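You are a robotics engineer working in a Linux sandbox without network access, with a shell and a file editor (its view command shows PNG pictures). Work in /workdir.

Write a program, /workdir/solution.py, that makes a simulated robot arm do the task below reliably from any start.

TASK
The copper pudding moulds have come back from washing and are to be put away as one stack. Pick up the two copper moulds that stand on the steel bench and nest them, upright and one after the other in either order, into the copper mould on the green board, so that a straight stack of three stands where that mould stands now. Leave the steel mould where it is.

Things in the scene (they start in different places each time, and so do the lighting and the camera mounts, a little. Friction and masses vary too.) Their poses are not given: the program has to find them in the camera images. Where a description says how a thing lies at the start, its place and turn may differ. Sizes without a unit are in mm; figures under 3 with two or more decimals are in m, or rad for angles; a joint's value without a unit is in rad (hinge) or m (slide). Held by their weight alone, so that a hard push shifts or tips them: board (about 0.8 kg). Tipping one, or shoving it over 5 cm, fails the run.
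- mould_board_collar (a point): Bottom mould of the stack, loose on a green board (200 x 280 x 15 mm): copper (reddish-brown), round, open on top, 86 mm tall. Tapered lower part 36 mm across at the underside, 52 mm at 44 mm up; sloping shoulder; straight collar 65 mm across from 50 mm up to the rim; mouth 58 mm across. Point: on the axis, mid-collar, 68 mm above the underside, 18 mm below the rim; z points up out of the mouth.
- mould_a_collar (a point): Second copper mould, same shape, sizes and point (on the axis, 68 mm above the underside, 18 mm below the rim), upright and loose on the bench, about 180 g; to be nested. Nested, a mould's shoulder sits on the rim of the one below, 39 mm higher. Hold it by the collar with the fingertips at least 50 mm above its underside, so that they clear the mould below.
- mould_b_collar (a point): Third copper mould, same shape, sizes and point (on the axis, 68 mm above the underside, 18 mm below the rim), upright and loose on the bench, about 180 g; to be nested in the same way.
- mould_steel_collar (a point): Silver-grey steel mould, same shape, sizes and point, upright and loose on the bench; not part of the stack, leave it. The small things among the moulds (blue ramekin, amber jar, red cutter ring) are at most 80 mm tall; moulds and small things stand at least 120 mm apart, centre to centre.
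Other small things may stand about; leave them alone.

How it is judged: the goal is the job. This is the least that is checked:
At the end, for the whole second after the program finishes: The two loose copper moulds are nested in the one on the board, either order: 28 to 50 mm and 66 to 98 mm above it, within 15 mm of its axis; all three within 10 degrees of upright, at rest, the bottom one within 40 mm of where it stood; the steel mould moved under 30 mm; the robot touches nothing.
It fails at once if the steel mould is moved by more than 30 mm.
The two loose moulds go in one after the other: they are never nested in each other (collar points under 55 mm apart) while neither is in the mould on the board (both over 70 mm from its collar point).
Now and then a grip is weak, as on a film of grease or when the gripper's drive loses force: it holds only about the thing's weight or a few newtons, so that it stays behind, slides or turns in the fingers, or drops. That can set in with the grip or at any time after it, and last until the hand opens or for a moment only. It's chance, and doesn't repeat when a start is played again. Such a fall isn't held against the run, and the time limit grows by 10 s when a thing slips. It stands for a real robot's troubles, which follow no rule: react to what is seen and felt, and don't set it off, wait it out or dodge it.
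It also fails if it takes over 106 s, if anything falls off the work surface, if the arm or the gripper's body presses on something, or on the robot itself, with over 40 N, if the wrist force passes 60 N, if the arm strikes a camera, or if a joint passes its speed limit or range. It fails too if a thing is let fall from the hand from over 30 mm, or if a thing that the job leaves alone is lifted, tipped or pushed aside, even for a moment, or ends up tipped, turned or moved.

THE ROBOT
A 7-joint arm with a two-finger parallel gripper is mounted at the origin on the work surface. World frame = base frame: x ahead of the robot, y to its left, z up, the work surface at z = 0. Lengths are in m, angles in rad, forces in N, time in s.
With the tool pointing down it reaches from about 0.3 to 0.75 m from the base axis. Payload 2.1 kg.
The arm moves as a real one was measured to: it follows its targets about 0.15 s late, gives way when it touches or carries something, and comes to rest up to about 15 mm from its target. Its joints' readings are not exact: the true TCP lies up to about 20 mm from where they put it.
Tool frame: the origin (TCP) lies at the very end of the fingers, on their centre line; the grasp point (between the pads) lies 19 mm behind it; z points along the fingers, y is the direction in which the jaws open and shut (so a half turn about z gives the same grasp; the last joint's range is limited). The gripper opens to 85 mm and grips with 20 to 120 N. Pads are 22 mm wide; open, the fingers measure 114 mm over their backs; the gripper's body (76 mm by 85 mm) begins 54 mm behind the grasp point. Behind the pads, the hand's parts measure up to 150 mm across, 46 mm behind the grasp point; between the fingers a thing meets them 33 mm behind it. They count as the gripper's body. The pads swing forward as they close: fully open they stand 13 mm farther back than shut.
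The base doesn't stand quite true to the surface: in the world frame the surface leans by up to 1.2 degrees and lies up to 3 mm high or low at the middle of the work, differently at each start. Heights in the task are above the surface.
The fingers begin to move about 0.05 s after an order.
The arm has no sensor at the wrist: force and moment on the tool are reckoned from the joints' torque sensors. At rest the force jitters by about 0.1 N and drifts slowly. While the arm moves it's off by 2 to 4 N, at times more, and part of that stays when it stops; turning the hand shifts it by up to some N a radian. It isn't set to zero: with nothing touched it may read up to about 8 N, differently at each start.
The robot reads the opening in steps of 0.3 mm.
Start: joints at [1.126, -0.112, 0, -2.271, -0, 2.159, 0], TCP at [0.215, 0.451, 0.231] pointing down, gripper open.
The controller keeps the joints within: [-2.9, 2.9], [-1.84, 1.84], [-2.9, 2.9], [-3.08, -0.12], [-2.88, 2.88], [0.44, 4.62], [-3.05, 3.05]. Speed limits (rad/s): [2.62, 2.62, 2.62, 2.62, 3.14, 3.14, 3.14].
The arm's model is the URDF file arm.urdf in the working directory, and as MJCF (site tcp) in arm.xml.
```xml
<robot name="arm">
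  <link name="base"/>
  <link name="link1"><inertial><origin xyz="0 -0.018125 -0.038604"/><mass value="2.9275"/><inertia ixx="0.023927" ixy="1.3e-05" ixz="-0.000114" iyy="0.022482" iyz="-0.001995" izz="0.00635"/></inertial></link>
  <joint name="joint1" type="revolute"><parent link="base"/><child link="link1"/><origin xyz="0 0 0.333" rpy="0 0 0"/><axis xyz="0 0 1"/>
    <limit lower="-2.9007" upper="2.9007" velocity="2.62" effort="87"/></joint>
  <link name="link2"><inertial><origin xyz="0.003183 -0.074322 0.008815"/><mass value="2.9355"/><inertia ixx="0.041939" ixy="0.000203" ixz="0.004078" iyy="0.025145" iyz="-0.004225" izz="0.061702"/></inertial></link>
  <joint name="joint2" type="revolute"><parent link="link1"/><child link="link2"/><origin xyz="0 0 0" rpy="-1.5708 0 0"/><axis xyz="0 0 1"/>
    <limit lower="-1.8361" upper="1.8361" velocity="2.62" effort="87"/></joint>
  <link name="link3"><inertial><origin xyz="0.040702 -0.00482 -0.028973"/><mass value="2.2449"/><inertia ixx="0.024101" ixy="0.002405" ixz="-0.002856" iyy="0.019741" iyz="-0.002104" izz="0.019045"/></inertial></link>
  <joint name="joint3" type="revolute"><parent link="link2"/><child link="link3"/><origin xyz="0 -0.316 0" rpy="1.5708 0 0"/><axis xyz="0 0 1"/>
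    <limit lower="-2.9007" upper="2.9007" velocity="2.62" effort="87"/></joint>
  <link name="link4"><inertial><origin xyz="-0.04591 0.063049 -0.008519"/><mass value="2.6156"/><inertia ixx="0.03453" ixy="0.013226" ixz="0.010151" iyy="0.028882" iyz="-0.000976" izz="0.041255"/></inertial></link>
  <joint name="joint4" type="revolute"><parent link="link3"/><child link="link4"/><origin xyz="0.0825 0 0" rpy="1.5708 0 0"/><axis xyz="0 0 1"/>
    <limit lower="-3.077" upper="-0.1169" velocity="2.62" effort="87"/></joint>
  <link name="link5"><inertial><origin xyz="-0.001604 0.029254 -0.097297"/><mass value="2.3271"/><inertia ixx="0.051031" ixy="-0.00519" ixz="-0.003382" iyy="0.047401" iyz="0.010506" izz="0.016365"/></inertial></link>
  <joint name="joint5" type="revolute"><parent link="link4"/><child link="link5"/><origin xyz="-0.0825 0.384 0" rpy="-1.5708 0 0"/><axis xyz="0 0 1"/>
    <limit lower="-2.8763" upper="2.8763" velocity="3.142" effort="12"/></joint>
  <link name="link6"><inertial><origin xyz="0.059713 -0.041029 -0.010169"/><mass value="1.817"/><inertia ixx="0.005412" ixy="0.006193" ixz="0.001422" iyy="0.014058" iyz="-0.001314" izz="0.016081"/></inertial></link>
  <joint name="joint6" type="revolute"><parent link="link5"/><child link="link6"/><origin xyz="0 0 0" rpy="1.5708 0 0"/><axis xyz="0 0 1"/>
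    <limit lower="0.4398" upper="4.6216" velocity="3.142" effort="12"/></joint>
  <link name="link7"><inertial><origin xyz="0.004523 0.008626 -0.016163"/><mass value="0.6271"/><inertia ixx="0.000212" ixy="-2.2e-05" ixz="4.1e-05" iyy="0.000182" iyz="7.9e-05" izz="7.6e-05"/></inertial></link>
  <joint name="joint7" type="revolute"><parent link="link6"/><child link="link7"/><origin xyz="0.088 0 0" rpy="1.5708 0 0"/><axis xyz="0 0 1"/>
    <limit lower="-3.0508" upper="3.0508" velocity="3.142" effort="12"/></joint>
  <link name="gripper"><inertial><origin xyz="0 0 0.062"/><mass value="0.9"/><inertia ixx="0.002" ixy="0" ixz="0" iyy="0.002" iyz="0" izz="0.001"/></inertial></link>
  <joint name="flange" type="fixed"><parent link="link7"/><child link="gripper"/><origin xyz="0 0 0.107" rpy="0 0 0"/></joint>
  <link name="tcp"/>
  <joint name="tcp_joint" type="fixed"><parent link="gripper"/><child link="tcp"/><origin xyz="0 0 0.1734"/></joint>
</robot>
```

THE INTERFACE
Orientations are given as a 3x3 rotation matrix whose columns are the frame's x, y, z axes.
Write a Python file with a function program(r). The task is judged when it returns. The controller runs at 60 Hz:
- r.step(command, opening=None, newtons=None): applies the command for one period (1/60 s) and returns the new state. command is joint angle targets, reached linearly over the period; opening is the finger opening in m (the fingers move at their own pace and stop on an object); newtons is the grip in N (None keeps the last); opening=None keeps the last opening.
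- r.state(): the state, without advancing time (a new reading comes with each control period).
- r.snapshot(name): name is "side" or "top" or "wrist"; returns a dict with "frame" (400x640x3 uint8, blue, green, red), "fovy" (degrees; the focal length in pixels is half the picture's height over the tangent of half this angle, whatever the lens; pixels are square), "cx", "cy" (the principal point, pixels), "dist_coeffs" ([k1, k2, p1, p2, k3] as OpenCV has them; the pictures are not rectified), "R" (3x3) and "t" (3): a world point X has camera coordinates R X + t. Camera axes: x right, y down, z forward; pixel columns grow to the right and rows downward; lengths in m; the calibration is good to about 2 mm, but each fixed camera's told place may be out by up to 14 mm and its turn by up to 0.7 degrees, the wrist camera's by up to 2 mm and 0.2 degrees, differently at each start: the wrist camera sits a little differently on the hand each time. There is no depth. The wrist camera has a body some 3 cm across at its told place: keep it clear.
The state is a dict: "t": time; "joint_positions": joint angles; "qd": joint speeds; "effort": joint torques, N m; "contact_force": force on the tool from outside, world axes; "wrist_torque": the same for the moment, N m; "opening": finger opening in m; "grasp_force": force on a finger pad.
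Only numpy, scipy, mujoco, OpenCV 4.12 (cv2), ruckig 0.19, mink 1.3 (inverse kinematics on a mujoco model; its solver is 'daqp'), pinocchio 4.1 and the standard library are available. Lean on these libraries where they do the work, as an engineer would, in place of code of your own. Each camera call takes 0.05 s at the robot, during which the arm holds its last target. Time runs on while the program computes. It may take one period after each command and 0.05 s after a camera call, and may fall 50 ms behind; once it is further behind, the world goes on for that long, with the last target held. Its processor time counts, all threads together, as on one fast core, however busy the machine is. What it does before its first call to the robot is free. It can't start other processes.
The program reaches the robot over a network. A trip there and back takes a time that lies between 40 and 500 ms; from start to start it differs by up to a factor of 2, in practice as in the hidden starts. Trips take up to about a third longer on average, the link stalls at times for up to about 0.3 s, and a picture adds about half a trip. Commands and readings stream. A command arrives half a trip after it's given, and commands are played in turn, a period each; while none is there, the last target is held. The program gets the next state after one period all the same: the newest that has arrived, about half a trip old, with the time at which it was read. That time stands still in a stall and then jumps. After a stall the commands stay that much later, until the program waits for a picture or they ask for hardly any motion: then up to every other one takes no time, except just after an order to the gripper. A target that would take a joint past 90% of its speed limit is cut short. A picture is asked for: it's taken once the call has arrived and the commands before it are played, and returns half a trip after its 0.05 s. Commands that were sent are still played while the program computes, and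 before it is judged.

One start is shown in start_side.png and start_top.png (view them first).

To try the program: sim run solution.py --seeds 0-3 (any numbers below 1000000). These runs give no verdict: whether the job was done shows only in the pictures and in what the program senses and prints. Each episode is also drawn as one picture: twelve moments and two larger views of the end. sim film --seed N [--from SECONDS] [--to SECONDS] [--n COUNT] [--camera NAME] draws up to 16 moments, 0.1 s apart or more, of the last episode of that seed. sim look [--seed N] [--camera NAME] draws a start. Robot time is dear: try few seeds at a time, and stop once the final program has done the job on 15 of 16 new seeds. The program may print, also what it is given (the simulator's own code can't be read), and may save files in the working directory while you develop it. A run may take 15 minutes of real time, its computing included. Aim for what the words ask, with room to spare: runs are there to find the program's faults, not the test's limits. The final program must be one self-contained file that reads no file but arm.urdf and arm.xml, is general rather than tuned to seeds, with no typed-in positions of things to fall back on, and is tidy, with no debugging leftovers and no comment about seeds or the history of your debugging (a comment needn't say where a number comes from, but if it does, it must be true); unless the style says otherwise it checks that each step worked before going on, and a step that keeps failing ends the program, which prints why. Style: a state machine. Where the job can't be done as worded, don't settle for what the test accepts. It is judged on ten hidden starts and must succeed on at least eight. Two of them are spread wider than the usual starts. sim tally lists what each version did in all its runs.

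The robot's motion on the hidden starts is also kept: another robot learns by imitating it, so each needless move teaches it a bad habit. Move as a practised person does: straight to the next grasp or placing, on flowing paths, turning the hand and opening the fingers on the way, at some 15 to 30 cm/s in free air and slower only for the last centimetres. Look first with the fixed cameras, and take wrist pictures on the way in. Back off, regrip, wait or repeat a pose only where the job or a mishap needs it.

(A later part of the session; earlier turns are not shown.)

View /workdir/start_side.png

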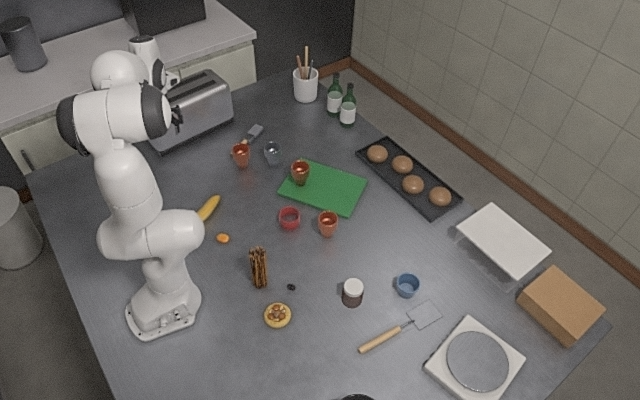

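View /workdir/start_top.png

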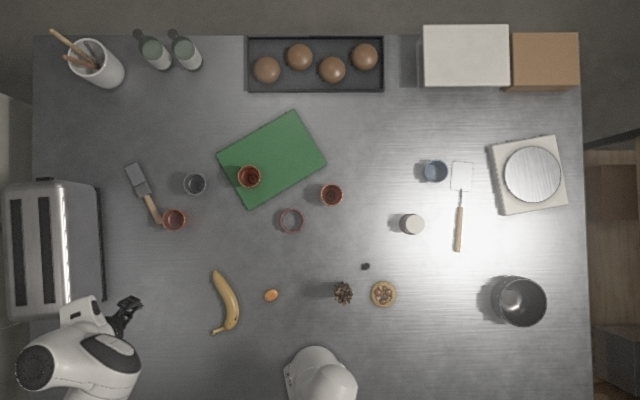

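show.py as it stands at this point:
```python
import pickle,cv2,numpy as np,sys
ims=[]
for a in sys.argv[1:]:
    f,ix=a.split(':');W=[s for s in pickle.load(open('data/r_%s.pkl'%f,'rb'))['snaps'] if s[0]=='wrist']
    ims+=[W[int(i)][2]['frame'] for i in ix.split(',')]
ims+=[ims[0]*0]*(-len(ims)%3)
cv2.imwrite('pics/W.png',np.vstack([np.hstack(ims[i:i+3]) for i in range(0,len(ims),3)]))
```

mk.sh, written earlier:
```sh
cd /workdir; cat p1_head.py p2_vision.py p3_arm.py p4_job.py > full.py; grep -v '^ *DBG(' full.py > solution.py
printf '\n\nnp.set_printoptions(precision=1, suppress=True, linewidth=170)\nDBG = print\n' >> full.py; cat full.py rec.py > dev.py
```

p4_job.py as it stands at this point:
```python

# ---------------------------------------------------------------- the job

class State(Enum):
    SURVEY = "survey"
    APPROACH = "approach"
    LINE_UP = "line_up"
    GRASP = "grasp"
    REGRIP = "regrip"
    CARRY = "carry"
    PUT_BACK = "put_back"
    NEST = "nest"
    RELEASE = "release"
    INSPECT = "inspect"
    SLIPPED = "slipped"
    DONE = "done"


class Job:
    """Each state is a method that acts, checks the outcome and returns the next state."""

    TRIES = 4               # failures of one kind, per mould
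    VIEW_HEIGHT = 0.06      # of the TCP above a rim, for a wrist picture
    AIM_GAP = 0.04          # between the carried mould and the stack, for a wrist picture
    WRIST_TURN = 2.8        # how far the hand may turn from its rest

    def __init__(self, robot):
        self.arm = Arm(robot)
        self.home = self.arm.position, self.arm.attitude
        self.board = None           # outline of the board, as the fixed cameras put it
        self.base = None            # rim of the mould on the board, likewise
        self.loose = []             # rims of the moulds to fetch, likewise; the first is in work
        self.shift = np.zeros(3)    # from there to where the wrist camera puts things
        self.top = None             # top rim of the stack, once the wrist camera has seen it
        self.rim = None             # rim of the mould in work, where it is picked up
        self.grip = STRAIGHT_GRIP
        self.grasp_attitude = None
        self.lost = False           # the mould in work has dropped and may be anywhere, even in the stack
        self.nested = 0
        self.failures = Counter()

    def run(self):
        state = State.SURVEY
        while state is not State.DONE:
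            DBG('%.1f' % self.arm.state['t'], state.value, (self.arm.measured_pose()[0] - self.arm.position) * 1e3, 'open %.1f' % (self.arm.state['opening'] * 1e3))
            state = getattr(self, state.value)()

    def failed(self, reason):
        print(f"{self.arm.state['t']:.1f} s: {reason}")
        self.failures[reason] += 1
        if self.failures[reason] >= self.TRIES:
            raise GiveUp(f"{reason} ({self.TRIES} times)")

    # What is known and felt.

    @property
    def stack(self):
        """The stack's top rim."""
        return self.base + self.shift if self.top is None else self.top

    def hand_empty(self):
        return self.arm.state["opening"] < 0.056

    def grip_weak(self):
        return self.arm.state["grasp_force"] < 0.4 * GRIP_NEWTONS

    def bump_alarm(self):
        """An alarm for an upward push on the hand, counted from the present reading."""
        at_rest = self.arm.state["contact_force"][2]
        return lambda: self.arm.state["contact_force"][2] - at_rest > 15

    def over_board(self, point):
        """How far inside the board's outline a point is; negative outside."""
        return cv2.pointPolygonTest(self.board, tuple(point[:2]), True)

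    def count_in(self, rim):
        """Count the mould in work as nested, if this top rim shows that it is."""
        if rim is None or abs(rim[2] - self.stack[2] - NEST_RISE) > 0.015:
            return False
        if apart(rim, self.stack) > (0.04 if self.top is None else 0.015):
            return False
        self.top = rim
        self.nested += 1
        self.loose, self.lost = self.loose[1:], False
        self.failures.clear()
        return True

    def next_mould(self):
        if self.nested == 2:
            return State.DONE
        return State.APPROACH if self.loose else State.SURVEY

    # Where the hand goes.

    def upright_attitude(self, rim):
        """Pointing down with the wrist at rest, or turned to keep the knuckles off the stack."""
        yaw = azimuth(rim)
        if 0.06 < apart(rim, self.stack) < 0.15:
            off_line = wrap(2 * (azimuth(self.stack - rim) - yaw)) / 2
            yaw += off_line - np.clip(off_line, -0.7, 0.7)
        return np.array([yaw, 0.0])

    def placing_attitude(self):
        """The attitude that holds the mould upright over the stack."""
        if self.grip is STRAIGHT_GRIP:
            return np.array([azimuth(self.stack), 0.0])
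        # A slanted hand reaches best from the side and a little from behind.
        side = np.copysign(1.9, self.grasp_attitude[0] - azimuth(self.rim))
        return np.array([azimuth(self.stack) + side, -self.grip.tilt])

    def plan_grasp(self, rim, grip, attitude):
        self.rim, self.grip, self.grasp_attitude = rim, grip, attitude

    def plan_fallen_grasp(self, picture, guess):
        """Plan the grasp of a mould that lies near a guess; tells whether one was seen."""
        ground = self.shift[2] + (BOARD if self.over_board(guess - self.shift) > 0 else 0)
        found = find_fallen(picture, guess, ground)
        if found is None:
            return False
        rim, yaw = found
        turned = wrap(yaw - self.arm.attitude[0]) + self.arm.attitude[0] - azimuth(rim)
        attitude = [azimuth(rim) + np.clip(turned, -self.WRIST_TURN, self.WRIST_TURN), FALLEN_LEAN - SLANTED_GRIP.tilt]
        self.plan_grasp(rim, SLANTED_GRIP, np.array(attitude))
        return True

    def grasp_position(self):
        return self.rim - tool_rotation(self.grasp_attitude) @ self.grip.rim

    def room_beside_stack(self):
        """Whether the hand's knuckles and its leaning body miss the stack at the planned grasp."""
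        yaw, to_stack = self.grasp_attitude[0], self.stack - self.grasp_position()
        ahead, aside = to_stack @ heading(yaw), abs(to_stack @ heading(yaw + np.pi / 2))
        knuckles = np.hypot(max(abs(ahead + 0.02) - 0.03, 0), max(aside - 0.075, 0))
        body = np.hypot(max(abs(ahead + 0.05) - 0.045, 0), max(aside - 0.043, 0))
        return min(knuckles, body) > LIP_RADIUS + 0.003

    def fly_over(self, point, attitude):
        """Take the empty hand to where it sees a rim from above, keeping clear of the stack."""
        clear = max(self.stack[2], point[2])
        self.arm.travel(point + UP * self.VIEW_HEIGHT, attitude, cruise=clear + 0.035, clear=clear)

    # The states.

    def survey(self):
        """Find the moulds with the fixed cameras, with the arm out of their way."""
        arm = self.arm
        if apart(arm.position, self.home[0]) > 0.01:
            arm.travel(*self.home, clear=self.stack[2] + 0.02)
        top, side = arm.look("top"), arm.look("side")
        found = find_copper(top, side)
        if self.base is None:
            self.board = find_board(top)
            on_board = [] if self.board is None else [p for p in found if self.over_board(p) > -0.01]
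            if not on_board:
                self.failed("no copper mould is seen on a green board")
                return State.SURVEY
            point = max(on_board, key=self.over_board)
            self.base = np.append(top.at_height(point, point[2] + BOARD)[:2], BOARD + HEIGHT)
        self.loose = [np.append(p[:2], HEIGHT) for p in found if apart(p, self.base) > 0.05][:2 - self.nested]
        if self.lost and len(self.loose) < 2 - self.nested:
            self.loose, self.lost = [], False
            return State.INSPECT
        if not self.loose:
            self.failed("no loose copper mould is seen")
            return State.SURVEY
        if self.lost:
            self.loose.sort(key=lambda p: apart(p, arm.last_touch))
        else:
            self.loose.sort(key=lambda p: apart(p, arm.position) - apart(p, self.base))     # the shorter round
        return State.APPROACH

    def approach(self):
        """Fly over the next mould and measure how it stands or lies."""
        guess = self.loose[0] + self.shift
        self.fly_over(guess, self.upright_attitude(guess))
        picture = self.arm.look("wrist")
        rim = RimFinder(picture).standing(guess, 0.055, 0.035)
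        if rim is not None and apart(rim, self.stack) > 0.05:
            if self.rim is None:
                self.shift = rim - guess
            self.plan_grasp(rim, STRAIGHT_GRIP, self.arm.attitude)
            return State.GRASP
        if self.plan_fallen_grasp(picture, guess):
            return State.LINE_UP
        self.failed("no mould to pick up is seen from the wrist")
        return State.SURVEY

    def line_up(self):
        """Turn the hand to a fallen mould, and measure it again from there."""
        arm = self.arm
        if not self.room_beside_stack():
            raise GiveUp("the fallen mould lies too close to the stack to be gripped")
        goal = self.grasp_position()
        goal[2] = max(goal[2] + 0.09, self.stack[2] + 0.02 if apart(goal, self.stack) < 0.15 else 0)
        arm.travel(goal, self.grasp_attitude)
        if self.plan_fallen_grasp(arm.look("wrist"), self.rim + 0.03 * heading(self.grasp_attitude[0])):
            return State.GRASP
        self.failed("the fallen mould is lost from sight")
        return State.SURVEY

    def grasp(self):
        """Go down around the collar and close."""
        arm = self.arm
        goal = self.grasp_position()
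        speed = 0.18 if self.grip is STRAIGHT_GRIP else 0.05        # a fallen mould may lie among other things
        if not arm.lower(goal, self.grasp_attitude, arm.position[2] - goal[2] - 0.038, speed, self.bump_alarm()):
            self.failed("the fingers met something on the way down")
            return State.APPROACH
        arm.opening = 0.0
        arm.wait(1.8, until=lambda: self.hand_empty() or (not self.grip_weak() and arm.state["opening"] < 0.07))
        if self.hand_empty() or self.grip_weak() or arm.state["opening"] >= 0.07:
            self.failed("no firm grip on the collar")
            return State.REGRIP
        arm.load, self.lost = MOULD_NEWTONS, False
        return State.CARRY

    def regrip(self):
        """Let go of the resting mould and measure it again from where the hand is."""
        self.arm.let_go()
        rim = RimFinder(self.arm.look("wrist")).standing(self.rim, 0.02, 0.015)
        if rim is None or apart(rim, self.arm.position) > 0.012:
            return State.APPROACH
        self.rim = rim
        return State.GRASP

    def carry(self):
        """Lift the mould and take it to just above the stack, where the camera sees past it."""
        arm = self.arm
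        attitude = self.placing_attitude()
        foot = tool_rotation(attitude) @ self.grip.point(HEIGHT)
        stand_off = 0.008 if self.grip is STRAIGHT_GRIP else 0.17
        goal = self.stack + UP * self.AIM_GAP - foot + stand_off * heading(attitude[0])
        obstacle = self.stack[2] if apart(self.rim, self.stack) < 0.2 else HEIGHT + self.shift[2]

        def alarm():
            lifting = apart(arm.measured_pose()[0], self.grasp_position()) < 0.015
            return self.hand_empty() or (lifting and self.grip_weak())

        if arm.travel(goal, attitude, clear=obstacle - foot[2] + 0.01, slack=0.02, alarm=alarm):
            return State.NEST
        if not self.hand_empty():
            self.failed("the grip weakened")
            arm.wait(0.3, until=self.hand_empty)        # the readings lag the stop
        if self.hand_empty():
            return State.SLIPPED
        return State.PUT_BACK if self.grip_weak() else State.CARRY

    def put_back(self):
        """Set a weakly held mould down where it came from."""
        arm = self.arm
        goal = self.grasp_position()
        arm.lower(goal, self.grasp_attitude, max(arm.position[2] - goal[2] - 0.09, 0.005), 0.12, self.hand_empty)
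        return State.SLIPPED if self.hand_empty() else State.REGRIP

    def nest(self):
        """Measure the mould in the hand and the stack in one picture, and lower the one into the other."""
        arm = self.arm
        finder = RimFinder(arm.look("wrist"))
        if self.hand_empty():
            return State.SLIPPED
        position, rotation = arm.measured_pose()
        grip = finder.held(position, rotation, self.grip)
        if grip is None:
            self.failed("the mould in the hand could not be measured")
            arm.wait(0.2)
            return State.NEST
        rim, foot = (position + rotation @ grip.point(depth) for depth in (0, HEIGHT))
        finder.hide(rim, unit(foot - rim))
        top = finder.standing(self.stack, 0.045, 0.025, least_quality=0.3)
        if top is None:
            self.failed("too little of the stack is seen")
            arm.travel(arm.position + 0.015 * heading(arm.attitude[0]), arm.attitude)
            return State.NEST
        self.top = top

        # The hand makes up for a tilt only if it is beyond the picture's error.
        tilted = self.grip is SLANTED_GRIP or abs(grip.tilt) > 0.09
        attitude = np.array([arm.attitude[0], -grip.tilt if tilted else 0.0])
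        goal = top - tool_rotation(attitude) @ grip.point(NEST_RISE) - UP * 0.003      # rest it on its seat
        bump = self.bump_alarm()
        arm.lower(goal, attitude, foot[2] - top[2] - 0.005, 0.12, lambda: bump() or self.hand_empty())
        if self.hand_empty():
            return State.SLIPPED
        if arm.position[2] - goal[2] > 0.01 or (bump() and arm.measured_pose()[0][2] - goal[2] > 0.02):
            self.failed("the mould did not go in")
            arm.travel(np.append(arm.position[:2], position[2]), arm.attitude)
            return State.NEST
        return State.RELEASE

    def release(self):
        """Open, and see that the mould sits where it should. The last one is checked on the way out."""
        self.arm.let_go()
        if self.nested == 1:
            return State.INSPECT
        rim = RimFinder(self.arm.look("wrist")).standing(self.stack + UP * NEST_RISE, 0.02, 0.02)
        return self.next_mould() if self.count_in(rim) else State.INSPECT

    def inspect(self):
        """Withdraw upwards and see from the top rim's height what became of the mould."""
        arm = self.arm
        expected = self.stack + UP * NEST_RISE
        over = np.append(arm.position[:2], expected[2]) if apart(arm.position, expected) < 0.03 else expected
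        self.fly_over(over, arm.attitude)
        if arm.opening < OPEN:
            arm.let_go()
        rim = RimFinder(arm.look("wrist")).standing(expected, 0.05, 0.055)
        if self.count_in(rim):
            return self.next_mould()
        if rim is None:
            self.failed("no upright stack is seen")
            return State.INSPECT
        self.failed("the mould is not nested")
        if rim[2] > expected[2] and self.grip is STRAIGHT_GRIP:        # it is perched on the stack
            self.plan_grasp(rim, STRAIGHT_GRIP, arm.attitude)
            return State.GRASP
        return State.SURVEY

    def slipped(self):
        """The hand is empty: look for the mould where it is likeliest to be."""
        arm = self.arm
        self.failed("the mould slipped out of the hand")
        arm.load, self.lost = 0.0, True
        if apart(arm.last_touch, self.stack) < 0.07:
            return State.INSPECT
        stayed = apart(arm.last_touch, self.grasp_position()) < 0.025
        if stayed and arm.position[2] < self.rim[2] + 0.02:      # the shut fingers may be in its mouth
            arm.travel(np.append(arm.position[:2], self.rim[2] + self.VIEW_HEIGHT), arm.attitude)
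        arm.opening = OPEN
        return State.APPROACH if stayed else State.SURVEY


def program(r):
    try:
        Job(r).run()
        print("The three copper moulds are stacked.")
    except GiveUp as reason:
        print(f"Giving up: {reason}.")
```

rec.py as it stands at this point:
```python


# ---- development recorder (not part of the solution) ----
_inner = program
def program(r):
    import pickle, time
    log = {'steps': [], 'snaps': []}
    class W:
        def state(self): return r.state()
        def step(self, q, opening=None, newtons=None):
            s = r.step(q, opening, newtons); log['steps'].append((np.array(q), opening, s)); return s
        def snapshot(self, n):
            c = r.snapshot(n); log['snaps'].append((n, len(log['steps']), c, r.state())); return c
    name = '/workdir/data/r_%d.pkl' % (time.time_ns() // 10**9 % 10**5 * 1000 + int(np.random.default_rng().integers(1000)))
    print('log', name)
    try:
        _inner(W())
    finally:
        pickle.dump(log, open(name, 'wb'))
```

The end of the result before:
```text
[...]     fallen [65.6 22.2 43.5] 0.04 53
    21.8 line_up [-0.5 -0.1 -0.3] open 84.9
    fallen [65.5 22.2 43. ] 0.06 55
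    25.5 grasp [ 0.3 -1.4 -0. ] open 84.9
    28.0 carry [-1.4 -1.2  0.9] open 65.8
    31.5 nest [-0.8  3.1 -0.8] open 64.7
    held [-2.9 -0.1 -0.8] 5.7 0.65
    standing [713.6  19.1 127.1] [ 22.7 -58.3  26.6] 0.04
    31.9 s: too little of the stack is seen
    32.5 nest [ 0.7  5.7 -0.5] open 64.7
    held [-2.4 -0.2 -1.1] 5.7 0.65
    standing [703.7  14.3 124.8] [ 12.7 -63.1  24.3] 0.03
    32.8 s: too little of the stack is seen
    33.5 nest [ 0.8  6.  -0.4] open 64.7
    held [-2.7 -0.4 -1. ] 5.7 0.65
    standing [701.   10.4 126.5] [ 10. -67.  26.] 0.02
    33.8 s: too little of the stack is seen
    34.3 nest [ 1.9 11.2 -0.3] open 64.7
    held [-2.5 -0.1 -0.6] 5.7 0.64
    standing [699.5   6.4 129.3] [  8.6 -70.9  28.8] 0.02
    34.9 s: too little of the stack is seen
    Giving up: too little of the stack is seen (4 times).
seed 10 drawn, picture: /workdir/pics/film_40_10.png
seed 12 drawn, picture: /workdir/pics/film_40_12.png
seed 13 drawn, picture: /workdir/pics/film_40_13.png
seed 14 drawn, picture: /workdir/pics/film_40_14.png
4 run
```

```bash
cd /workdir; python show.py 16592519:3,4,7 16592649:2,3,4 16592817:5,6,9 16592148:2,3,6
```

View /workdir/pics/W.png

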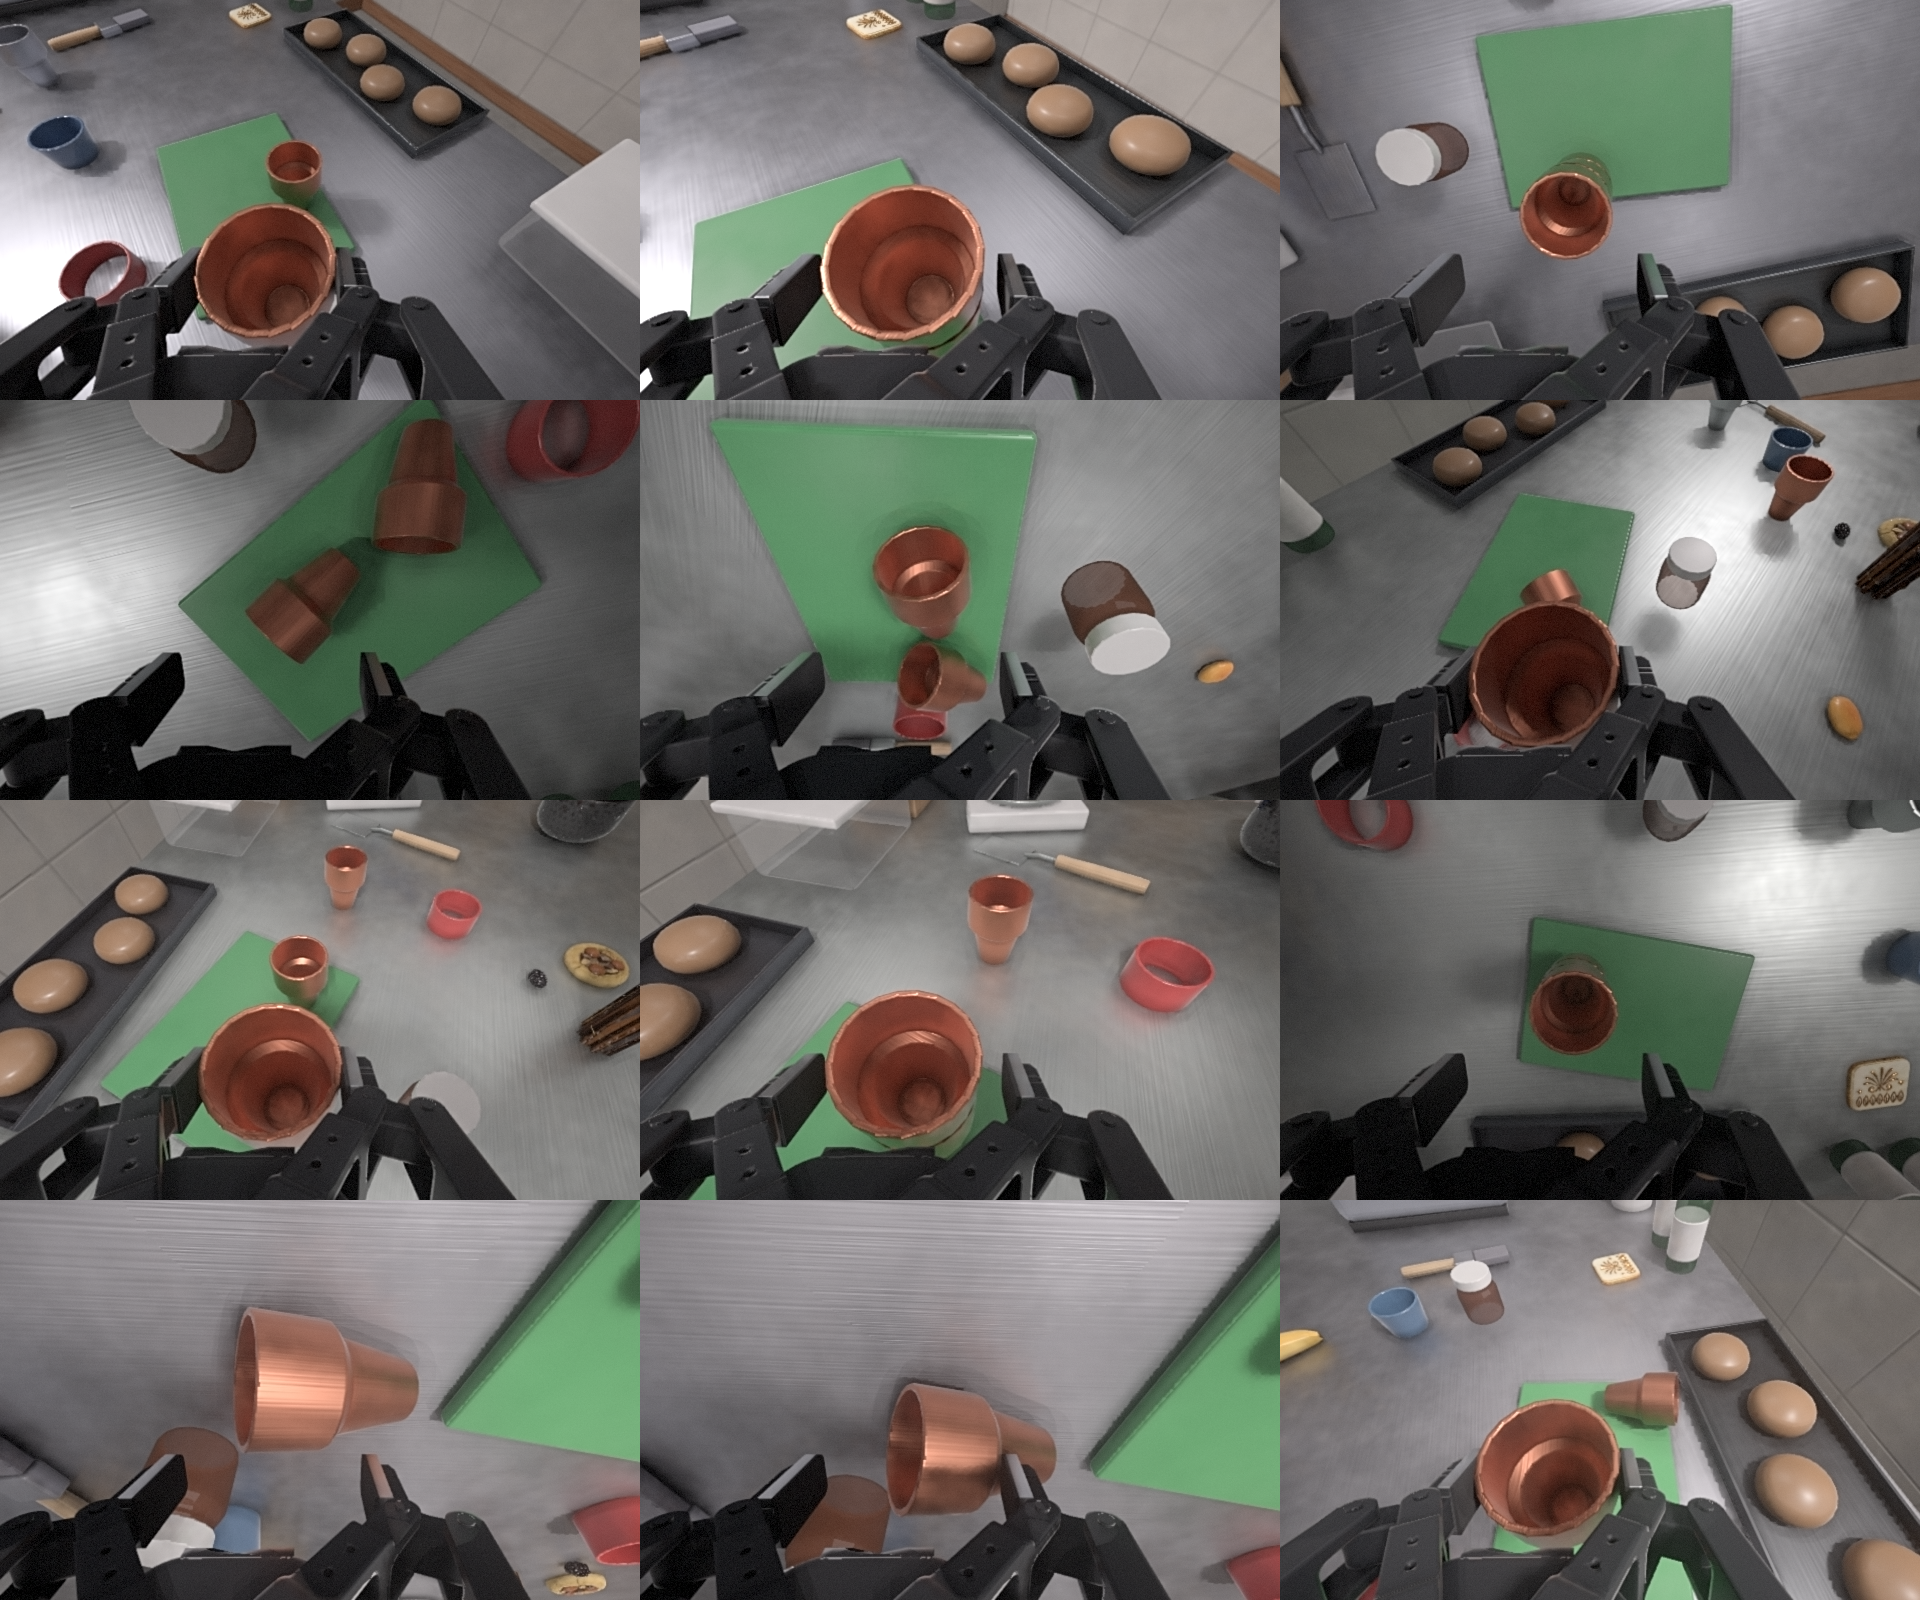

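```bash
cd /workdir; python - <<'E'
def rep(a,b):
    global s
    assert s.count(a)==1,a
    s=s.replace(a,b)
s=open('p4_job.py').read()
rep('''        turned = wrap(yaw - self.arm.attitude[0]) + self.arm.attitude[0] - azimuth(rim)
        attitude = [azimuth(rim) + np.clip(turned, -self.WRIST_TURN, self.WRIST_TURN), FALLEN_LEAN - SLANTED_GRIP.tilt]
        self.plan_grasp(rim, SLANTED_GRIP, np.array(attitude))
''','''        turn, turned = wrap(yaw - azimuth(rim)), self.arm.attitude[0] - azimuth(rim)
        if abs(turn) > self.WRIST_TURN:     # stop short of the wrist's limit, on the side that the hand is turned to
            turn = np.copysign(self.WRIST_TURN, turned if abs(turned) > 2 else turn)
        self.plan_grasp(rim, SLANTED_GRIP, np.array([azimuth(rim) + turn, FALLEN_LEAN - SLANTED_GRIP.tilt]))
''')
rep('''        if self.lost and len(self.loose) < 2 - self.nested:
            self.loose, self.lost = [], False
            return State.INSPECT
''','')
rep('''        if self.lost:
            self.loose.sort(key=lambda p: apart(p, arm.last_touch))
        else:
            self.loose.sort(key=lambda p: apart(p, arm.position) - apart(p, self.base))     # the shorter round
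''','''        if self.rim is None:        # the shorter round
            self.loose.sort(key=lambda p: apart(p, arm.position) - apart(p, self.base))
        else:                       # a dropped mould first, while the stack is low
            self.loose.sort(key=lambda p: apart(p, arm.last_touch))
''')
rep('''        self.lost = False           # the mould in work has dropped and may be anywhere, even in the stack
''','')
rep("self.loose, self.lost = self.loose[1:], False","self.loose = self.loose[1:]")
rep("arm.load, self.lost = MOULD_NEWTONS, False","arm.load = MOULD_NEWTONS")
i=s.index("        arm.load, self.lost = 0.0");j=s.index("\n\ndef program")
s=s[:i]+'''        arm.load = 0.0
        over_stack = apart(arm.position, self.stack) < 0.05
        rim = self.stack + UP * NEST_RISE if over_stack else self.rim
        if apart(arm.position, rim) < 0.05 and arm.position[2] < rim[2] + 0.01:     # the fingers may be in its mouth
            arm.travel(np.append(arm.position[:2], rim[2] + self.VIEW_HEIGHT), arm.attitude)
        arm.opening = OPEN
        stayed = apart(arm.last_touch, self.grasp_position()) < 0.025
        return State.APPROACH if stayed and not over_stack else State.INSPECT
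'''+s[j:]
rep('''        if arm.opening < OPEN:
            arm.let_go()
        rim = RimFinder(arm.look("wrist")).standing(expected, 0.05''','''        rim = RimFinder(arm.look("wrist")).standing(expected, 0.05''')
rep('''        self.fly_over(over, arm.attitude)
''','''        self.fly_over(over, arm.attitude if over is not expected else np.array([azimuth(over), 0.0]))
''')
rep('''        over = np.append(arm.position[:2], expected[2]) if apart(arm.position, expected) < 0.03 else expected
        self.fly_over(over, arm.attitude if over is not expected else np.array([azimuth(over), 0.0]))
''','''        if apart(arm.position, expected) < 0.03:
            self.fly_over(np.append(arm.position[:2], expected[2]), arm.attitude)
        else:
            self.fly_over(expected, self.upright_attitude(expected))
''')
rep('''            return State.GRASP
        return State.SURVEY
''','''            return State.GRASP
        if rim[2] < expected[2]:
            self.top = rim
        return State.SURVEY
''')
rep('''        self.top = top

''','''        if self.grip is SLANTED_GRIP:       # from the stand-off only the line of sight is exact
            top = finder.picture.at_height(top, self.stack[2])
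        self.top = top

''')
rep('"""Withdraw upwards and see from the top rim\'s height what became of the mould."""','"""Look down on the stack, and tell from its top rim\'s height what became of the mould."""')
open('p4_job.py','w').write(s)
E
cat > mishap.py <<'E'


# ---- development: staged mishaps ----
_inner2 = program
def program(r):
    n = [0]; done = [False]; grips = [0]; last = [OPEN]
    def fake(s):
        if KIND == 'weak' and n[0] >= WHEN and not done[0]: s = dict(s, grasp_force=min(s['grasp_force'], 6.0))
        return s
    class W:
        snapshot = staticmethod(r.snapshot)
        def state(self): return fake(r.state())
        def step(self, q, opening=None, newtons=None):
            if opening == 0 and last[0] > 0: grips[0] += 1
            last[0] = opening
            if n[0] or (grips[0] == GRIP_NO and opening == 0 and r.state()['grasp_force'] > 20): n[0] += 1
            if n[0] == WHEN: print('MISHAP', KIND)
            if n[0] >= WHEN and opening > 0: done[0] = True
            if KIND == 'open' and WHEN <= n[0] < WHEN + 20 and not done[0]: opening = 0.068
            return fake(r.step(q, opening, newtons))
    _inner2(W())
E
sh mk.sh; mv data/r_* old/
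t(){ (cat full.py; echo "KIND='$1';WHEN=$2;GRIP_NO=$3"; cat mishap.py rec.py) > m_$4.py; sim run m_$4.py --seeds $4 > m_$4.txt; }
t weak 30 1 15; t open 4 2 16; t open 150 1 17; t open 68 1 14; cat m_15.txt m_16.txt m_17.txt m_14.txt
```

```text
seed 15: ran (25.9 s, 0.52 s of it while the program computed)
  peaks (forces smoothed over 0.04 s; joint_speed as a share of its limit): {'wrist_N': 10.25, 'joint_speed': 0.48}
  printed:
    log /workdir/data/r_16724566.pkl
    0.0 survey [0. 0. 0.] open 85.4
    0.7 approach [-0. -0. -0.] open 85.4
    standing [354.  309.   88.5] [ 1.5 -8.2  2.5] 0.6
    2.5 grasp [ 0.   0.9 -1.4] open 84.9
    4.2 carry [-0.2 -0.5 -0.6] open 65.0
    MISHAP weak
    5.0 s: the grip weakened
    5.3 put_back [0.2 0.1 4. ] open 64.4
    6.6 regrip [-0.9  0.5 20.4] open 64.4
    standing [354.5 307.2  87.9] [ 0.5 -1.8 -0.6] 0.63
    8.1 grasp [-1.2  0.1 -0.3] open 84.9
    9.1 carry [-0.2  0.2  0.4] open 64.7
    11.7 nest [-24.   22.1   2.5] open 64.4
    held [-0.1  1.9 -1. ] 1.1 0.5
    standing [687.4 -33.1 100.9] [-5.1  3.4 -2.6] 0.49
    13.7 release [-0.7  0.3  7.7] open 64.4
    standing [686.1 -32.6 141. ] [-1.3  0.6  1.1] 0.48
    14.5 approach [-0.9  0.4 -0.7] open 84.9
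    standing [424.7  29.5  83.8] [-3.1  5.6 -4.7] 0.59
    16.9 grasp [-1.2 -0.  -0.1] open 84.9
    18.7 carry [-0.2  0.3 -0.3] open 62.5
    20.6 nest [-15.8   3.3   0.8] open 62.5
    held [-0.1  2.6 -1.4] -0.0 0.47
    standing [687.1 -33.5 140.3] [ 1.  -1.  -0.7] 0.39
    22.5 release [-0.9 -0.2  8.9] open 62.5
    22.9 inspect [-0.4 -0.1  3.1] open 72.9
    standing [686.3 -33.8 180.5] [-0.8 -0.3  1.2] 0.64
    The three copper moulds are stacked.
seed 15 drawn, picture: /workdir/pics/film_41_15.png
1 run
seed 16: ran (26.16 s, 0.43 s of it while the program computed)
  peaks (forces smoothed over 0.04 s; joint_speed as a share of its limit): {'wrist_N': 8.8, 'joint_speed': 0.26}
  printed:
    log /workdir/data/r_16783728.pkl
    0.0 survey [0. 0. 0.] open 85.4
    0.8 approach [ 0. -0.  0.] open 85.4
    standing [588.7 306.5  86.6] [11.2  8.8  0.6] 0.52
    3.2 grasp [ 0.4  0.3 -0.1] open 84.9
    5.0 carry [-0.7 -0.4 -0.4] open 64.7
    7.0 nest [ 0.3 19.1  0.1] open 63.9
    held [ 0.1  1.  -0.8] -1.1 0.72
    standing [578.9  15.2 107. ] [-1.3  0.2  5.4] 0.42
    8.8 release [-0.6 -0.2 14.5] open 63.9
    standing [579.   15.3 143.5] [ 0.1  0.1 -2.4] 0.75
    9.9 approach [-0.8 -0.1 -0.2] open 84.9
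    standing [ 560.1 -338.1   92.9] [-0.5  2.3  6.3] 0.53
    12.5 grasp [ 0.  -0.8 -0.2] open 84.9
    14.3 carry [-1.  -0.3 -0.6] open 63.6
    MISHAP open
    15.0 s: the grip weakened
    15.1 slipped [  1.2  -4.5 -12.8] open 54.9
    15.1 s: the mould slipped out of the hand
    15.1 approach [  1.2  -4.5 -12.8] open 54.9
    standing [ 559.6 -339.7   92.9] [-1.   0.7  6.3] 0.54
    16.9 grasp [-0.6 -0.8 -1.1] open 84.9
    18.7 carry [-1.  -0.9 -0.2] open 62.8
    20.9 nest [ -2.3 -20.1   0.2] open 62.8
    held [0.3 1.1 0.4] 0.0 0.69
    standing [579.   15.7 147. ] [0.  0.5 3.4] 0.4
    22.7 release [-0.3 -0.1 10.2] open 62.8
    23.2 inspect [-0.  -0.2  0.5] open 73.2
    standing [579.3  15.9 183.6] [ 0.2  0.2 -2.4] 0.73
    The three copper moulds are stacked.
seed 16 drawn, picture: /workdir/pics/film_42_16.png
1 run
seed 17: ran (29.08 s, 0.51 s of it while the program computed)
  peaks (forces smoothed over 0.04 s; joint_speed as a share of its limit): {'wrist_N': 21.69, 'joint_speed': 0.33}
  printed:
    log /workdir/data/r_16850471.pkl
    0.0 survey [0. 0. 0.] open 85.4
    0.6 approach [ 0. -0. -0.] open 85.4
    standing [515.8 273.9  92.1] [ 10.9 -11.9   6.1] 0.65
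    2.7 grasp [ 0.4  0.4 -0.3] open 84.9
    4.4 carry [ 0.  -0.8 -0.1] open 63.1
    6.6 nest [-11.1  31.1   2.3] open 63.1
    held [0.5 1.  0. ] -0.6 0.74
    standing [635.  -41.6 105.3] [-6.3  8.7 -1.7] 0.55
    MISHAP open
    8.4 slipped [ 3.3 -5.7 23.8] open 16.1
    8.4 s: the mould slipped out of the hand
    9.4 inspect [ 1.5 -0.2 -7.7] open 0.0
    standing [642.1 -23.7 142.1] [ 7.1 18.  -2.2] 0.69
    9.8 s: the mould is not nested
    9.8 survey [-0.1 -0.1  1.2] open 29.5
    13.4 approach [ 0.1  0.9 -0.6] open 84.9
    standing [481.6 145.3  88.9] [ 2.8 -0.3 -3.1] 0.66
    15.9 grasp [ 0.8  0.  -0.8] open 84.9
    17.6 carry [-0.4 -0.3 -0.5] open 64.2
    19.4 nest [-5.5  6.   0.3] open 63.9
    held [ 0.5  1.2 -0.3] -0.6 0.74
    standing [641.5 -23.6 146.2] [-0.6  0.   4.1] 0.48
    21.1 release [-0.5 -0.5  6.7] open 63.9
    standing [641.6 -24.3 180.8] [ 0.1 -0.7 -4.4] 0.75
    21.8 survey [-0.6 -0.6 -0.1] open 84.9
    25.8 s: no loose copper mould is seen
    25.8 survey [ 0.   1.  -0.6] open 84.9
    26.4 s: no loose copper mould is seen
    26.4 survey [ 0.   1.  -0.5] open 84.9
    27.0 s: no loose copper mould is seen
    27.0 survey [ 0.   1.  -0.6] open 84.9
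    27.6 s: no loose copper mould is seen
    Giving up: no loose copper mould is seen (4 times).
seed 17 drawn, picture: /workdir/pics/film_43_17.png
1 run
seed 14: ran (38.32 s, 0.63 s of it while the program computed)
  peaks (forces smoothed over 0.04 s; joint_speed as a share of its limit): {'wrist_N': 9.96, 'joint_speed': 0.62}
  printed:
    log /workdir/data/r_16940850.pkl
    0.0 survey [0. 0. 0.] open 85.4
    0.6 approach [-0.  0.  0.] open 85.4
    standing [475.8 125.7  85.5] [  1.4 -11.6  -0.5] 0.56
    3.0 grasp [ 0.7  0.1 -0.7] open 84.9
    4.8 carry [-0.3 -0.7 -0.2] open 64.2
    MISHAP open
    6.6 nest [-6.7  1.5  3.4] open 58.7
    6.9 slipped [ 1.3 -0.1  2.2] open 9.8
    6.9 s: the mould slipped out of the hand
    6.9 inspect [ 1.3 -0.1  2.2] open 9.8
    standing [698.   70.5 104.7] [  7.1  -6.9 -34.8] 0.7
    7.7 s: the mould is not nested
    7.7 survey [ 1.  -0.1 -0.8] open 73.4
    11.2 approach [-0.3  0.9 -0.8] open 84.9
    standing [490.4 144.2  59.8] [-10.8   6.8 -25.7] 0.23
    fallen [50.9 14.1 59.8] 0.09 49
    13.7 line_up [ 0.6  0.1 -0.5] open 84.9
    fallen [50.9 14.1 59.4] 0.26 53
    15.3 grasp [-0.6  1.2 -1.9] open 84.9
    17.8 carry [ 0.1 -0.7 -0.6] open 64.7
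    21.1 nest [-3.5  2.3 -0.1] open 64.2
    held [-1.8 -0.2  1.4] 5.2 0.66
    standing [696.5  74.2  94.3] [ -1.5   3.7 -10.4] 0.39
    24.1 release [-1.5 -0.4  6.5] open 64.2
    standing [696.   69.3 139.3] [ 0.6  3.9 -4.4] 0.76
    24.8 approach [-1.6 -0.1 -0.5] open 84.9
    standing [ 364.5 -343.6   87.4] [-2.5  2.5  1.9] 0.59
    28.7 grasp [-0.4  0.4 -1. ] open 84.9
    30.4 carry [-0.8  0.1 -0.7] open 65.0
    33.2 nest [-6.7 -9.3  0.6] open 64.7
    held [ 0.5  0.2 -0.4] 0.0 0.62
    standing [698.2  71.1 142. ] [2.2 1.8 2.7] 0.35
    35.0 release [-1.2  0.1 11.1] open 64.7
    35.4 inspect [-0.2  0.7  3.2] open 73.7
    standing [697.8  71.6 182.1] [-0.3  0.5  1.1] 0.67
    The three copper moulds are stacked.
seed 14 drawn, picture: /workdir/pics/film_44_14.png
1 run
```

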